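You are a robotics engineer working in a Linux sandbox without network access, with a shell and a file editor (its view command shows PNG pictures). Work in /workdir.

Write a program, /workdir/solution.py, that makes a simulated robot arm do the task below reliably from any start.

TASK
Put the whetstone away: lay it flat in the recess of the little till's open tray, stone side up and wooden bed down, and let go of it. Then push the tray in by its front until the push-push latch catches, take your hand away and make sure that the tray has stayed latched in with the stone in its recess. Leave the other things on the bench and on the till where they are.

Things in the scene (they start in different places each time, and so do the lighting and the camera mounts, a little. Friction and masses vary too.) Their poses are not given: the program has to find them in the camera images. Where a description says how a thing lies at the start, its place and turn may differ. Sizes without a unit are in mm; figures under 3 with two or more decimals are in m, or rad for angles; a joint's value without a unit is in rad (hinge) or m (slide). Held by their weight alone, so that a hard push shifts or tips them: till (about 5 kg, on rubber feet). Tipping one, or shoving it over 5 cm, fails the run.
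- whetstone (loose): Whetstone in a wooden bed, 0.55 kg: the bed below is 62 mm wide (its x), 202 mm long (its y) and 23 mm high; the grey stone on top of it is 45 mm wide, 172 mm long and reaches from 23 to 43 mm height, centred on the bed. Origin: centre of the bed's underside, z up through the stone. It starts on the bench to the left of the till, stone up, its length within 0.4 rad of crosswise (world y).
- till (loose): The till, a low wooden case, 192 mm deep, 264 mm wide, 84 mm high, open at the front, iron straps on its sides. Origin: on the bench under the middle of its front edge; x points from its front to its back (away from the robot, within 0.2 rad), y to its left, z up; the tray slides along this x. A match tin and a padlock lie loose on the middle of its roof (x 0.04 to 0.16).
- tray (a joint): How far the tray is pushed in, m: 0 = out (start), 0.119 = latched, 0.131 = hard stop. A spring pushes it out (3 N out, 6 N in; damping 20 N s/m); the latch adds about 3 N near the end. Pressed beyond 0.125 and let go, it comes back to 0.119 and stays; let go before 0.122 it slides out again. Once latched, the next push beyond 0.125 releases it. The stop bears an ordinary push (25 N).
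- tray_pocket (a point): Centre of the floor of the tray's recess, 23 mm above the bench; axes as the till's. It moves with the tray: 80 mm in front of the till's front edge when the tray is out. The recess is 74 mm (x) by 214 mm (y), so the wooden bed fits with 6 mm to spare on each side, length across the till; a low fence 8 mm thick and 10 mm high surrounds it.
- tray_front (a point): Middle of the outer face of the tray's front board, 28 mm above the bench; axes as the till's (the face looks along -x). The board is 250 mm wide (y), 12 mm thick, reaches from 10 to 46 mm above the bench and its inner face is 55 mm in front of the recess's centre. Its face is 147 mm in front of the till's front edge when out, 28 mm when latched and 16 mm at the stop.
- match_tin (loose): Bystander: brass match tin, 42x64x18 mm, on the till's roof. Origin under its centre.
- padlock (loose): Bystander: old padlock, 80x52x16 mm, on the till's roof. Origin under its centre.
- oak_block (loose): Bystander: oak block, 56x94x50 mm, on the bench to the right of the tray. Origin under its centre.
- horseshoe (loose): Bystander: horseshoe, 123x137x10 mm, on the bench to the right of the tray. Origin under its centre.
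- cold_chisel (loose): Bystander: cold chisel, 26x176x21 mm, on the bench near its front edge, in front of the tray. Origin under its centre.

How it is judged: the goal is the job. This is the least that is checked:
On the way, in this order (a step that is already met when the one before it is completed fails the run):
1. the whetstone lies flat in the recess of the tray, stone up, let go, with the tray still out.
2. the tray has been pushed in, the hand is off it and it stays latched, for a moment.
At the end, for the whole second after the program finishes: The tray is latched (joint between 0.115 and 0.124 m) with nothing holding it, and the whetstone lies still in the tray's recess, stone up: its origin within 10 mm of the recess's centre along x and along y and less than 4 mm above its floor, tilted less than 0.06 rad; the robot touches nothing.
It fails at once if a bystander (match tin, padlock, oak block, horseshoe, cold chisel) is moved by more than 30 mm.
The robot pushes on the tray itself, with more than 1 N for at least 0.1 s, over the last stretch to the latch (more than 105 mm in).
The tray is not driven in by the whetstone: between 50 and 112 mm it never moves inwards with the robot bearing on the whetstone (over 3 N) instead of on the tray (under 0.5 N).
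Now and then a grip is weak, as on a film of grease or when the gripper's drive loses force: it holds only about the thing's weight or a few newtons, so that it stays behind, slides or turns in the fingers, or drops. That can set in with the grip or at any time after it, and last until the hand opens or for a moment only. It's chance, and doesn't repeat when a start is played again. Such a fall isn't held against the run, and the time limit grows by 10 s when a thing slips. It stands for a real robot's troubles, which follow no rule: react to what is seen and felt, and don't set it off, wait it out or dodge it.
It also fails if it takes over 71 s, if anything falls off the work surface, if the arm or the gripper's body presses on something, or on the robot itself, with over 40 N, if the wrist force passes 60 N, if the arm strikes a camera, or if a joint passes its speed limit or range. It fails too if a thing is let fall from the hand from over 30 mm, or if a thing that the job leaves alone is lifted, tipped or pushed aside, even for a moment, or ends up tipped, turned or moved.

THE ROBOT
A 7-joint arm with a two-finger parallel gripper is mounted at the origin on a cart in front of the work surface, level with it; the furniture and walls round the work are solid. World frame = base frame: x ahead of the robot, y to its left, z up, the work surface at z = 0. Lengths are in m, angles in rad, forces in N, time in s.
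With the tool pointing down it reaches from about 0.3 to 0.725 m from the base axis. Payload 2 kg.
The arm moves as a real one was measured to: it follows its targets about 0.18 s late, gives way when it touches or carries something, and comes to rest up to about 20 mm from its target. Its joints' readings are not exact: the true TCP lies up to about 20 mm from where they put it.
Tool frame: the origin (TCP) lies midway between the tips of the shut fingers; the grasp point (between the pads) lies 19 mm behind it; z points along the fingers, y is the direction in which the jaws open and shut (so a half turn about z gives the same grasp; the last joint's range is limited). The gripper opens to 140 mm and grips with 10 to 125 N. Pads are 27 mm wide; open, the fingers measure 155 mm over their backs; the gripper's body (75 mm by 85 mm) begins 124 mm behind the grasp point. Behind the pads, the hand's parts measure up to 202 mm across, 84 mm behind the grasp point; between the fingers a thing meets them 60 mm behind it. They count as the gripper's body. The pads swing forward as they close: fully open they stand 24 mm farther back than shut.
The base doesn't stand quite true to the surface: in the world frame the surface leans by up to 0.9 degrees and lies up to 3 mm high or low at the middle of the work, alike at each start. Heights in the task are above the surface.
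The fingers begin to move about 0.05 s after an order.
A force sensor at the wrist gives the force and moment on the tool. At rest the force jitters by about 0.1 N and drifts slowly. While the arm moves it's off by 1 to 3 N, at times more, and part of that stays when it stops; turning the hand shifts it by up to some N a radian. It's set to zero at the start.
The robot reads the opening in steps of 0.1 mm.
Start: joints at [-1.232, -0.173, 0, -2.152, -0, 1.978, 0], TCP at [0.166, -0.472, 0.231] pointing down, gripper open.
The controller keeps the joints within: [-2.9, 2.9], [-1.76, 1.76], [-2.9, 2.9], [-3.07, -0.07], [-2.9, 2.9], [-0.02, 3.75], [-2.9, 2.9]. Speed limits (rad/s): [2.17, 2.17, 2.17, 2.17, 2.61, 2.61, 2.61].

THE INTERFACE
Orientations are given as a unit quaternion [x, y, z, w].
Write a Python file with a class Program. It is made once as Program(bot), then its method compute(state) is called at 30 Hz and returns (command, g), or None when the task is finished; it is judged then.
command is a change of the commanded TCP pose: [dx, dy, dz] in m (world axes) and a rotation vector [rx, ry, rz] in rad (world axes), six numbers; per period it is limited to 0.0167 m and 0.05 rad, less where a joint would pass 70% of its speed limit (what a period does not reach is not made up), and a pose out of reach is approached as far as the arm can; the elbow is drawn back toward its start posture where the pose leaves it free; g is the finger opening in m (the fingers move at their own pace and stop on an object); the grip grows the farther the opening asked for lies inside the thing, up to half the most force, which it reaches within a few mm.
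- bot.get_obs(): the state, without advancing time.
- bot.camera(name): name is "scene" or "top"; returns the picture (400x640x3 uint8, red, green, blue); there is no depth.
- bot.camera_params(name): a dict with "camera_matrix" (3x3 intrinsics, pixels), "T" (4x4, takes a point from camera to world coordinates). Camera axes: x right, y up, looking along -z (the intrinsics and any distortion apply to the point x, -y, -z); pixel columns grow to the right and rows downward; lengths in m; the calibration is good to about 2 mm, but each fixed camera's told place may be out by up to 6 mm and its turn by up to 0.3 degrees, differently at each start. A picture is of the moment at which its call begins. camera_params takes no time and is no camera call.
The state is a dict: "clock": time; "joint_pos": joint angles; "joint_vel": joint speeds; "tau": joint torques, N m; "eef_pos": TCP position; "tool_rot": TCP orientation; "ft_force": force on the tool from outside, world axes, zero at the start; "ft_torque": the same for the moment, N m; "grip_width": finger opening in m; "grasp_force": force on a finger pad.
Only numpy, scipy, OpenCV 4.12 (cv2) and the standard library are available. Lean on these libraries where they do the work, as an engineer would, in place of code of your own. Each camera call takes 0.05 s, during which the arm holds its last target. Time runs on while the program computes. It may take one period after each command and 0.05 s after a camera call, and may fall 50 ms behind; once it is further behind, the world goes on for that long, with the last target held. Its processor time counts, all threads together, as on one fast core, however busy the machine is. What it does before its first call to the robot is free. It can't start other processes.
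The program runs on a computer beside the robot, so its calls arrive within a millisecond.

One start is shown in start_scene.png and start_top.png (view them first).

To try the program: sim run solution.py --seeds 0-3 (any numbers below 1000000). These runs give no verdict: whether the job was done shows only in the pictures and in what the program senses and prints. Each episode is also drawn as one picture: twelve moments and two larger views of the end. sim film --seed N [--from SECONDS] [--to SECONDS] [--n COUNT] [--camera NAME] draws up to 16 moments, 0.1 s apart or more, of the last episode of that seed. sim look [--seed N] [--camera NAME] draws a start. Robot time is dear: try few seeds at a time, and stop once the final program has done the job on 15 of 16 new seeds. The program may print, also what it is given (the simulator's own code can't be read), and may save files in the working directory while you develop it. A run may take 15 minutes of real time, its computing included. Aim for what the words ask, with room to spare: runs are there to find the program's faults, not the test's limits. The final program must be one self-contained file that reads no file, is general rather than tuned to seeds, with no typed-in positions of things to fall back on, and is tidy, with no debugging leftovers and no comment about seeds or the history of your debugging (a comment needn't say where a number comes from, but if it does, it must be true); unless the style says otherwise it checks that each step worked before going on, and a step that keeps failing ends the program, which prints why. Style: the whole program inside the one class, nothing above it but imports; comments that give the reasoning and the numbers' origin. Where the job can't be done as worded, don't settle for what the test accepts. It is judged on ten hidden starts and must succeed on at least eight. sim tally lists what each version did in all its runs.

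View /workdir/start_scene.png

View /workdir/start_top.png

```bash
cd /workdir; ls -la; sim --help; sim run --help; sim look --help; sim film --help; nproc; python3 -c "import cv2,scipy,numpy;print(cv2.__version__,scipy.__version__,numpy.__version__)"
```

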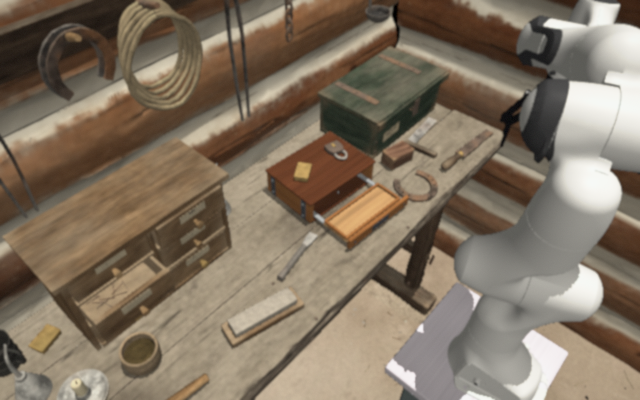

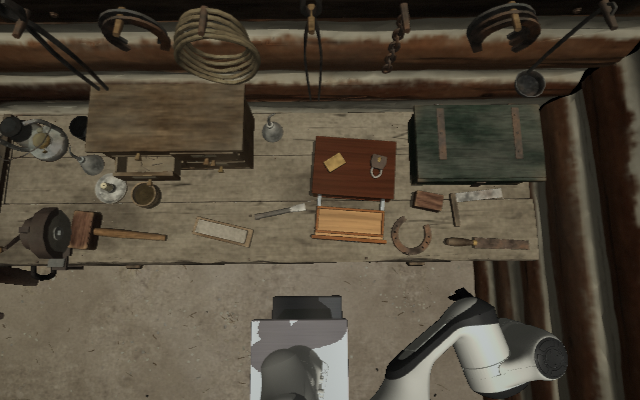

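```text
total 688
drwxr-xr-x  3 agent agent   4096 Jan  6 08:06 .
drwxr-xr-x 23 root  root    4096 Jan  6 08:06 ..
drwxr-xr-x  2 agent agent   4096 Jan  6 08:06 pics
-rw-r--r--  1 agent agent 357747 Jan  1  1970 start_scene.png
-rw-r--r--  1 agent agent 331720 Jan  1  1970 start_top.png
usage: sim [-h] {run,look,film,tally} ...

positional arguments:
  {run,look,film,tally}

options:
  -h, --help            show this help message and exit
usage: sim run [-h] [--seeds SEEDS] [--film] program

positional arguments:
  program

options:
  -h, --help     show this help message and exit
  --seeds SEEDS
  --film
usage: sim look [-h] [--seed SEED] [--camera CAMERA]

options:
  -h, --help       show this help message and exit
  --seed SEED
  --camera CAMERA
usage: sim film [-h] [--seed SEED] [--from START] [--to STOP] [--n N]
                [--camera CAMERA]

options:
  -h, --help       show this help message and exit
  --seed SEED
  --from START
  --to STOP
  --n N
  --camera CAMERA
4
4.12.0 1.16.1 2.3.5
```

```bash
cd /workdir; mkdir -p data; cat > probe.py <<'E'
import numpy as np, cv2, pickle, time, os
class Program:
    def __init__(s, bot):
        s.bot=bot
    def compute(s, st):
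        d={'st':st}
        for n in ('scene','top'):
            d[n]=[s.bot.camera(n) for _ in range(3)]
            d[n+'_p']=s.bot.camera_params(n)
        k=len(os.listdir('data'))
        pickle.dump(d,open('data/s%02d_%d.pkl'%(k,os.getpid()),'wb'))
        np.set_printoptions(precision=4,suppress=True)
        print(k,st,d['scene_p'],d['top_p'])
        return None
E
time sim run probe.py --seeds 0-5; ls data pics; sim look --seed 1 --camera top; sim tally
```

```text
seed 0: ran (1.6 s)
  peaks (forces smoothed over 0.04 s; joint_speed as a share of its limit): {'wrist_N': 0.05, 'joint_speed': 0.0}
  printed:
    1 {'clock': 0.0, 'joint_pos': array([-1.232 , -0.1677,  0.    , -2.1511, -0.    ,  1.9785,  0.    ]), 'joint_vel': array([-0.0035, -0.0014, -0.0031, -0.0004,  0.0015,  0.0057,  0.0006]), 'tau': array([ -0.264 , -26.4864,  -0.5053,  24.2536,   0.6425,   2.6322,
            -0.0268]), 'eef_pos': array([ 0.1661, -0.4713,  0.2287]), 'tool_rot': array([ 0.8162, -0.5778, -0.002 , -0.0014]), 'ft_force': array([0., 0., 0.]), 'ft_torque': array([-0.0014, -0.0009, -0.0021]), 'grasp_force': 0.0, 'grip_width': 0.139932} {'camera_matrix': array([[502.0578,   0.    , 307.2637],
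           [  0.    , 502.0578, 202.9052],
           [  0.    ,   0.    ,   1.    ]]), 'T': array([[-0.7721,  0.4476, -0.4511, -0.0862],
           [-0.6349, -0.5745,  0.5167,  0.638 ],
           [-0.0279,  0.6853,  0.7277,  1.0855],
           [ 0.    ,  0.    ,  0.    ,  1.    ]])} {'camera_matrix': array([[400.045 ,   0.    , 322.2201],
           [  0.    , 400.045 , 195.4539],
           [  0.    ,   0.    ,   1.    ]]), 'T': array([[ 0.0026,  0.9813, -0.1926,  0.3216],
           [-1.    ,  0.0024, -0.0012, -0.0513],
           [-0.0008,  0.1926,  0.9813,  1.3704],
           [ 0.    ,  0.    ,  0.    ,  1.    ]])}
seed 1: ran (1.6 s)
  peaks (forces smoothed over 0.04 s; joint_speed as a share of its limit): {'wrist_N': 0.05, 'joint_speed': 0.0}
  printed:
    3 {'clock': 0.0, 'joint_pos': array([-1.232 , -0.1677,  0.    , -2.1511,  0.    ,  1.9785, -0.    ]), 'joint_vel': array([-0.003 , -0.0001,  0.0035,  0.0026,  0.0019,  0.0031,  0.0016]), 'tau': array([ -0.2633, -26.4812,  -0.5028,  24.2598,   0.6472,   2.6342,
            -0.0269]), 'eef_pos': array([ 0.1661, -0.4713,  0.2287]), 'tool_rot': array([ 0.8162, -0.5778, -0.002 , -0.0014]), 'ft_force': array([0., 0., 0.]), 'ft_torque': array([ 0.0021, -0.0047,  0.0014]), 'grasp_force': 0.0, 'grip_width': 0.139932} {'camera_matrix': array([[502.0578,   0.    , 307.2637],
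           [  0.    , 502.0578, 202.9052],
           [  0.    ,   0.    ,   1.    ]]), 'T': array([[-0.7413,  0.4802, -0.4689, -0.07  ],
           [-0.671 , -0.5446,  0.5031,  0.6563],
           [-0.0138,  0.6876,  0.726 ,  1.0884],
           [ 0.    ,  0.    ,  0.    ,  1.    ]])} {'camera_matrix': array([[400.045 ,   0.    , 322.2201],
           [  0.    , 400.045 , 195.4539],
           [  0.    ,   0.    ,   1.    ]]), 'T': array([[-0.0191,  0.9855, -0.1684,  0.3214],
           [-0.9998, -0.0188,  0.0036, -0.062 ],
           [ 0.0003,  0.1685,  0.9857,  1.3659],
           [ 0.    ,  0.    ,  0.    ,  1.    ]])}
seed 2: ran (1.6 s)
  peaks (forces smoothed over 0.04 s; joint_speed as a share of its limit): {'wrist_N': 0.05, 'joint_speed': 0.0}
  printed:
    2 {'clock': 0.0, 'joint_pos': array([-1.232 , -0.1677,  0.    , -2.1511, -0.    ,  1.9785,  0.    ]), 'joint_vel': array([ 0.0021,  0.0013,  0.0018, -0.0029,  0.0015,  0.0013,  0.0005]), 'tau': array([ -0.2641, -26.486 ,  -0.5106,  24.2536,   0.644 ,   2.6326,
            -0.0324]), 'eef_pos': array([ 0.1661, -0.4713,  0.2287]), 'tool_rot': array([ 0.8162, -0.5778, -0.002 , -0.0014]), 'ft_force': array([0., 0., 0.]), 'ft_torque': array([ 0.0005,  0.0027, -0.0015]), 'grasp_force': 0.0, 'grip_width': 0.139932} {'camera_matrix': array([[502.0578,   0.    , 307.2637],
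           [  0.    , 502.0578, 202.9052],
           [  0.    ,   0.    ,   1.    ]]), 'T': array([[-0.7473,  0.4793, -0.4603, -0.0909],
           [-0.6645, -0.5484,  0.5077,  0.6376],
           [-0.009 ,  0.6852,  0.7283,  1.0941],
           [ 0.    ,  0.    ,  0.    ,  1.    ]])} {'camera_matrix': array([[400.045 ,   0.    , 322.2201],
           [  0.    , 400.045 , 195.4539],
           [  0.    ,   0.    ,   1.    ]]), 'T': array([[-0.0289,  0.9817, -0.188 ,  0.3074],
           [-0.9995, -0.0306, -0.0058, -0.0696],
           [-0.0114,  0.1877,  0.9822,  1.3946],
           [ 0.    ,  0.    ,  0.    ,  1.    ]])}
seed 3: ran (1.6 s)
  peaks (forces smoothed over 0.04 s; joint_speed as a share of its limit): {'wrist_N': 0.05, 'joint_speed': 0.0}
  printed:
    0 {'clock': 0.0, 'joint_pos': array([-1.232 , -0.1677, -0.    , -2.1511,  0.    ,  1.9785,  0.    ]), 'joint_vel': array([ 0.0003,  0.002 , -0.0009, -0.0021, -0.0002, -0.0017,  0.    ]), 'tau': array([ -0.2588, -26.4837,  -0.5078,  24.2488,   0.6438,   2.6356,
            -0.0258]), 'eef_pos': array([ 0.1661, -0.4713,  0.2287]), 'tool_rot': array([ 0.8162, -0.5778, -0.002 , -0.0014]), 'ft_force': array([0., 0., 0.]), 'ft_torque': array([-0.0014, -0.0019, -0.0029]), 'grasp_force': 0.0, 'grip_width': 0.139932} {'camera_matrix': array([[502.0578,   0.    , 307.2637],
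           [  0.    , 502.0578, 202.9052],
           [  0.    ,   0.    ,   1.    ]]), 'T': array([[-0.7332,  0.498 , -0.4631, -0.0814],
           [-0.68  , -0.5299,  0.5068,  0.6493],
           [ 0.007 ,  0.6864,  0.7272,  1.0985],
           [ 0.    ,  0.    ,  0.    ,  1.    ]])} {'camera_matrix': array([[400.045 ,   0.    , 322.2201],
           [  0.    , 400.045 , 195.4539],
           [  0.    ,   0.    ,   1.    ]]), 'T': array([[-0.0123,  0.9844, -0.1755,  0.3227],
           [-0.9999, -0.0135, -0.0058, -0.07  ],
           [-0.0081,  0.1754,  0.9845,  1.3896],
           [ 0.    ,  0.    ,  0.    ,  1.    ]])}
seed 4: ran (1.6 s)
  peaks (forces smoothed over 0.04 s; joint_speed as a share of its limit): {'wrist_N': 0.05, 'joint_speed': 0.0}
  printed:
    4 {'clock': 0.0, 'joint_pos': array([-1.232 , -0.1677,  0.    , -2.1511,  0.    ,  1.9785, -0.    ]), 'joint_vel': array([-0.0011, -0.0015, -0.0018,  0.0005,  0.0012, -0.0003,  0.    ]), 'tau': array([ -0.2622, -26.4902,  -0.5097,  24.2545,   0.6415,   2.6394,
            -0.0337]), 'eef_pos': array([ 0.1661, -0.4713,  0.2287]), 'tool_rot': array([ 0.8162, -0.5778, -0.002 , -0.0014]), 'ft_force': array([0., 0., 0.]), 'ft_torque': array([ 0.0054, -0.0039,  0.0058]), 'grasp_force': 0.0, 'grip_width': 0.139932} {'camera_matrix': array([[502.0578,   0.    , 307.2637],
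           [  0.    , 502.0578, 202.9052],
           [  0.    ,   0.    ,   1.    ]]), 'T': array([[-0.7493,  0.4815, -0.4546, -0.075 ],
           [-0.6622, -0.5483,  0.5108,  0.6601],
           [-0.0033,  0.6838,  0.7297,  1.11  ],
           [ 0.    ,  0.    ,  0.    ,  1.    ]])} {'camera_matrix': array([[400.045 ,   0.    , 322.2201],
           [  0.    , 400.045 , 195.4539],
           [  0.    ,   0.    ,   1.    ]]), 'T': array([[-0.0325,  0.9804, -0.1943,  0.3236],
           [-0.9995, -0.032 ,  0.0061, -0.0638],
           [-0.0003,  0.1944,  0.9809,  1.3625],
           [ 0.    ,  0.    ,  0.    ,  1.    ]])}
seed 5: ran (1.6 s)
  peaks (forces smoothed over 0.04 s; joint_speed as a share of its limit): {'wrist_N': 0.05, 'joint_speed': 0.0}
  printed:
    5 {'clock': 0.0, 'joint_pos': array([-1.232 , -0.1677,  0.    , -2.1511,  0.    ,  1.9785, -0.    ]), 'joint_vel': array([-0.0018, -0.0031,  0.0008, -0.0004,  0.0014, -0.004 , -0.002 ]), 'tau': array([ -0.2601, -26.4914,  -0.505 ,  24.2464,   0.6405,   2.6313,
            -0.0247]), 'eef_pos': array([ 0.1661, -0.4713,  0.2287]), 'tool_rot': array([ 0.8162, -0.5778, -0.002 , -0.0014]), 'ft_force': array([0., 0., 0.]), 'ft_torque': array([-0.0005,  0.0012,  0.002 ]), 'grasp_force': 0.0, 'grip_width': 0.139932} {'camera_matrix': array([[502.0578,   0.    , 307.2637],
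           [  0.    , 502.0578, 202.9052],
           [  0.    ,   0.    ,   1.    ]]), 'T': array([[-0.7446,  0.4646, -0.4793, -0.0793],
           [-0.6673, -0.5367,  0.5164,  0.6656],
           [-0.0173,  0.7043,  0.7097,  1.087 ],
           [ 0.    ,  0.    ,  0.    ,  1.    ]])} {'camera_matrix': array([[400.045 ,   0.    , 322.2201],
           [  0.    , 400.045 , 195.4539],
           [  0.    ,   0.    ,   1.    ]]), 'T': array([[-0.0196,  0.9797, -0.1997,  0.2978],
           [-0.9998, -0.0198,  0.0012, -0.0637],
           [-0.0028,  0.1997,  0.9799,  1.3922],
           [ 0.    ,  0.    ,  0.    ,  1.    ]])}
6 run
data:
s00_872.pkl
s01_868.pkl
s02_870.pkl
s03_869.pkl
s04_906.pkl
s05_909.pkl

pics:
picture: /workdir/pics/look_1.png
version 1, probe.py: 6 runs, on seeds 0-5; peak wrist force 0 N, highest fall 0 mm, largest shift of a thing to be left alone 0 mm
The program as it stands hasn't run.

real	0m21.554s
user	0m0.022s
sys	0m0.015s
```

```bash
cd /workdir; cat > v1.py <<'E'
import pickle,glob,cv2,numpy as np
fs=sorted(glob.glob('data/s*.pkl'))
rows=[];rows2=[]
for f in fs:
    d=pickle.load(open(f,'rb'))
    print(np.std(d['top'][0].astype(float)-d['top'][1]),np.std(d['scene'][0].astype(float)-d['scene'][1]))
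    rows.append(cv2.resize(d['top'][0][110:290,150:470,::-1],None,fx=3,fy=3,interpolation=cv2.INTER_CUBIC))
    rows2.append(cv2.resize(d['scene'][0][110:380,170:490,::-1],None,fx=2,fy=2,interpolation=cv2.INTER_CUBIC))
cv2.imwrite('a.png',np.vstack([np.hstack(rows[i:i+2]) for i in (0,2,4)]))
cv2.imwrite('b.png',np.vstack([np.hstack(rows2[i:i+3]) for i in (0,3)]))
E
python3 v1.py
```

View /workdir/a.png

View /workdir/b.png

```text
0.9063931584715317 1.1635103713948858
0.8895901371415611 1.0806814388275072
0.9092988338759302 1.1532433599580474
0.9146208187879682 1.1372050993316447
0.9161196435995076 1.136991563455355
0.9483544250100435 1.1859520414132552
```

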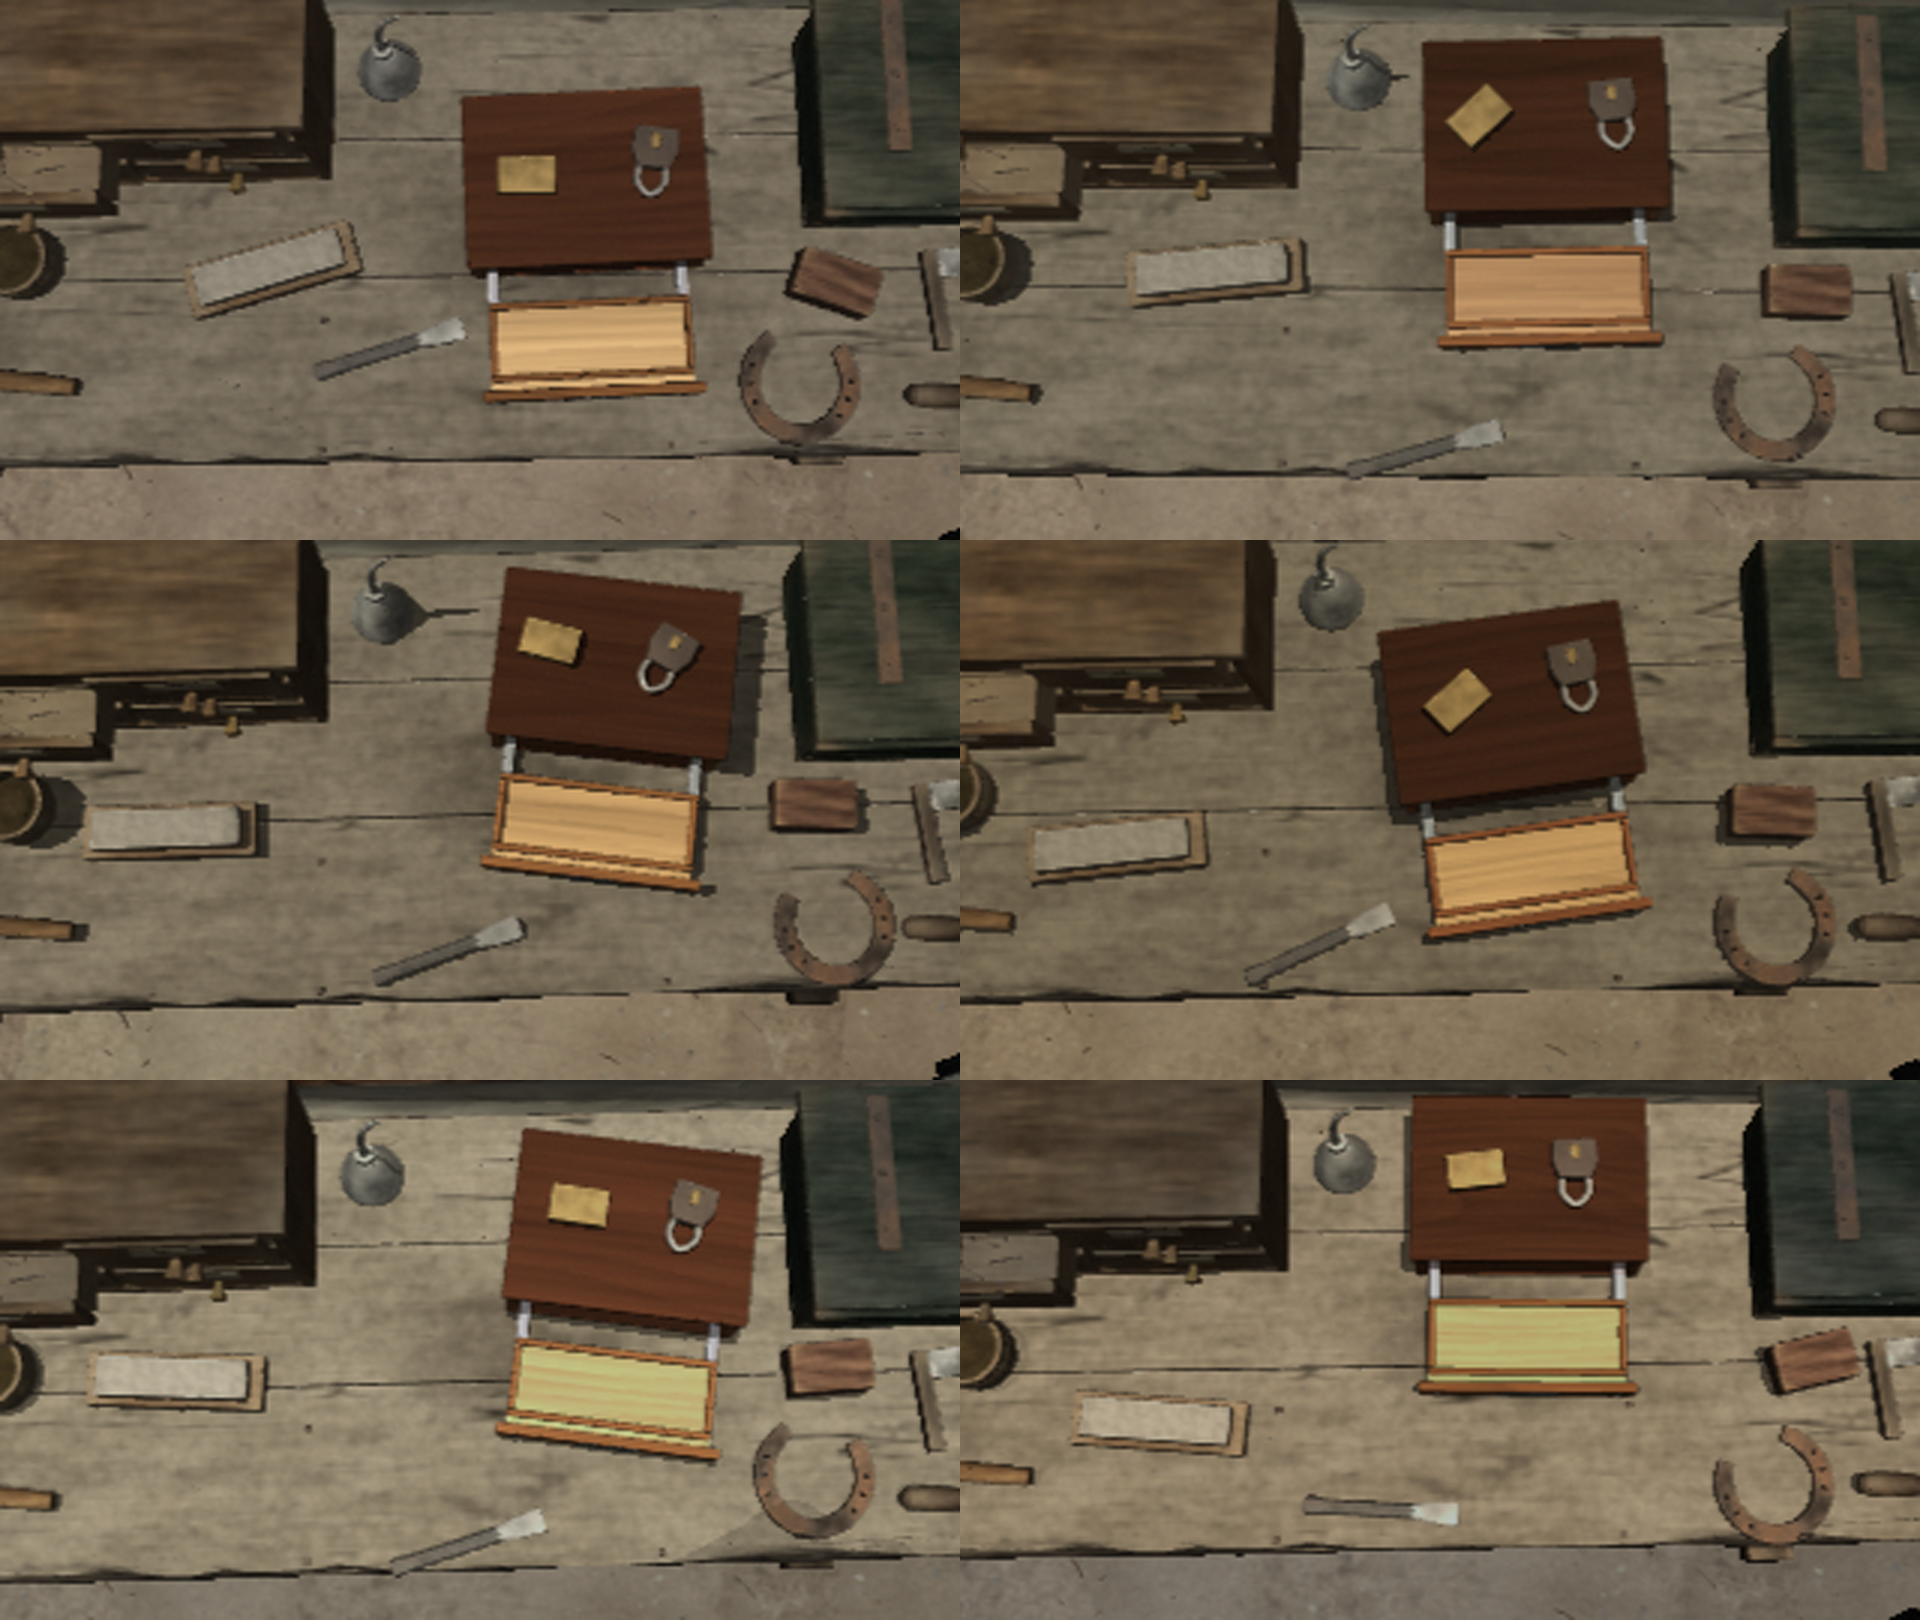

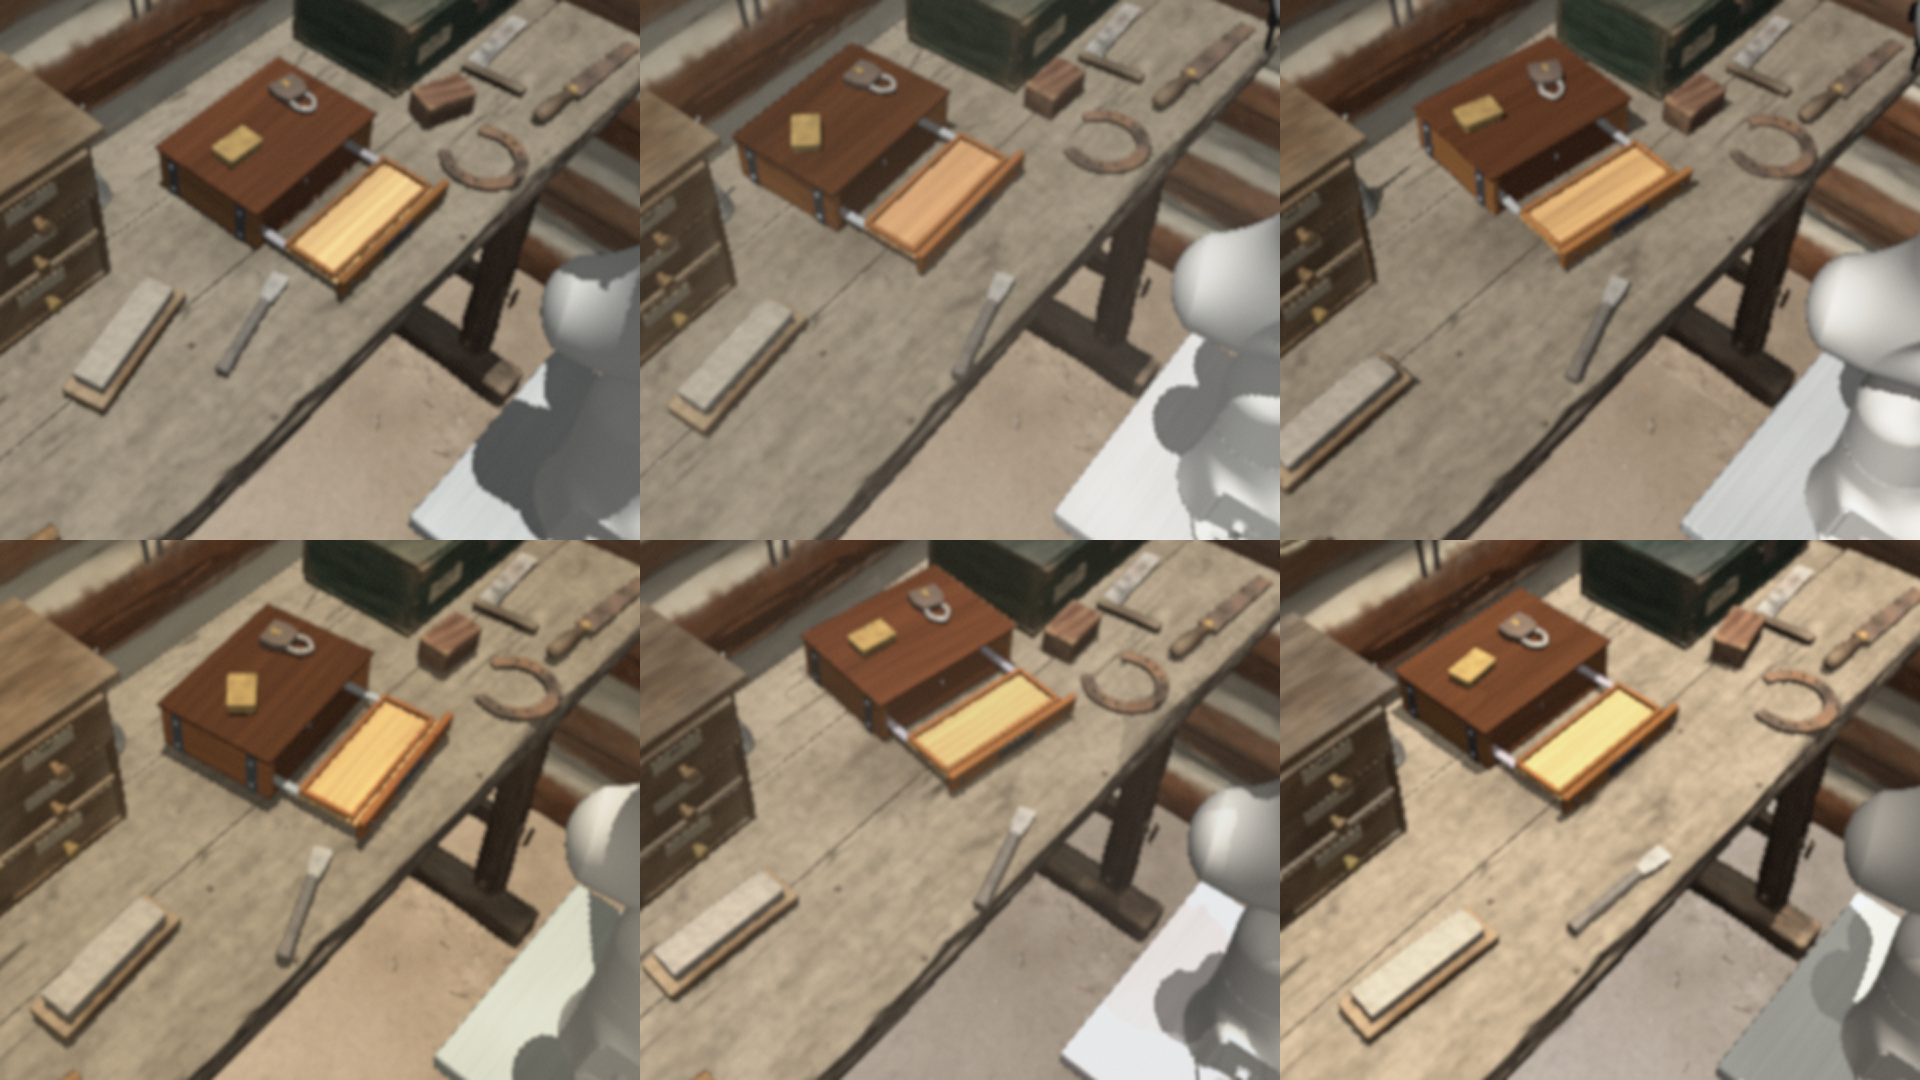

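```bash
cd /workdir; cat > v2.py <<'E'
import pickle,glob,cv2,numpy as np
def proj(p,P):
    T=p['T'];K=p['camera_matrix'];q=(P-T[:3,3])@T[:3,:3]
    return np.stack([K[0,2]+K[0,0]*q[...,0]/-q[...,2],K[1,2]+K[1,1]*q[...,1]/q[...,2]],-1)
def rect(im,p,z,s=.002):
    X,Y=np.meshgrid(np.arange(.85,.3,-s),np.arange(.6,-.4,-s),indexing='ij')
    uv=proj(p,np.stack([X,Y,0*X+z],-1)).astype('f4')
    return cv2.remap(im,uv,None,cv2.INTER_LINEAR)
if __name__=='__main__':
  rows=[]
  for f in sorted(glob.glob('data/s*.pkl')):
    d=pickle.load(open(f,'rb'));r=[]
    for n in('top','scene'):
        im=rect(d[n][0],d[n+'_p'],.043);L=np.log(im.astype('f4')+4)
        c=L[...,2]-L[...,0];c-=np.median(c[150:230,50:250])
        r+=[im[...,::-1],cv2.cvtColor(np.clip(128+c*500,0,255).astype('u1'),8)]
    rows.append(np.hstack(r))
  cv2.imwrite('a.png',np.vstack(rows))
  d=pickle.load(open(sorted(glob.glob('data/s*.pkl'))[2],'rb'))
  cv2.imwrite('b.png',np.vstack([cv2.resize(d['top'][0][150:260,170:410,::-1],None,fx=7,fy=7,interpolation=0),cv2.resize(d['scene'][0][140:260,200:440,::-1],None,fx=7,fy=7,interpolation=0)]))
E
python3 v2.py
```

View /workdir/a.png

View /workdir/b.png

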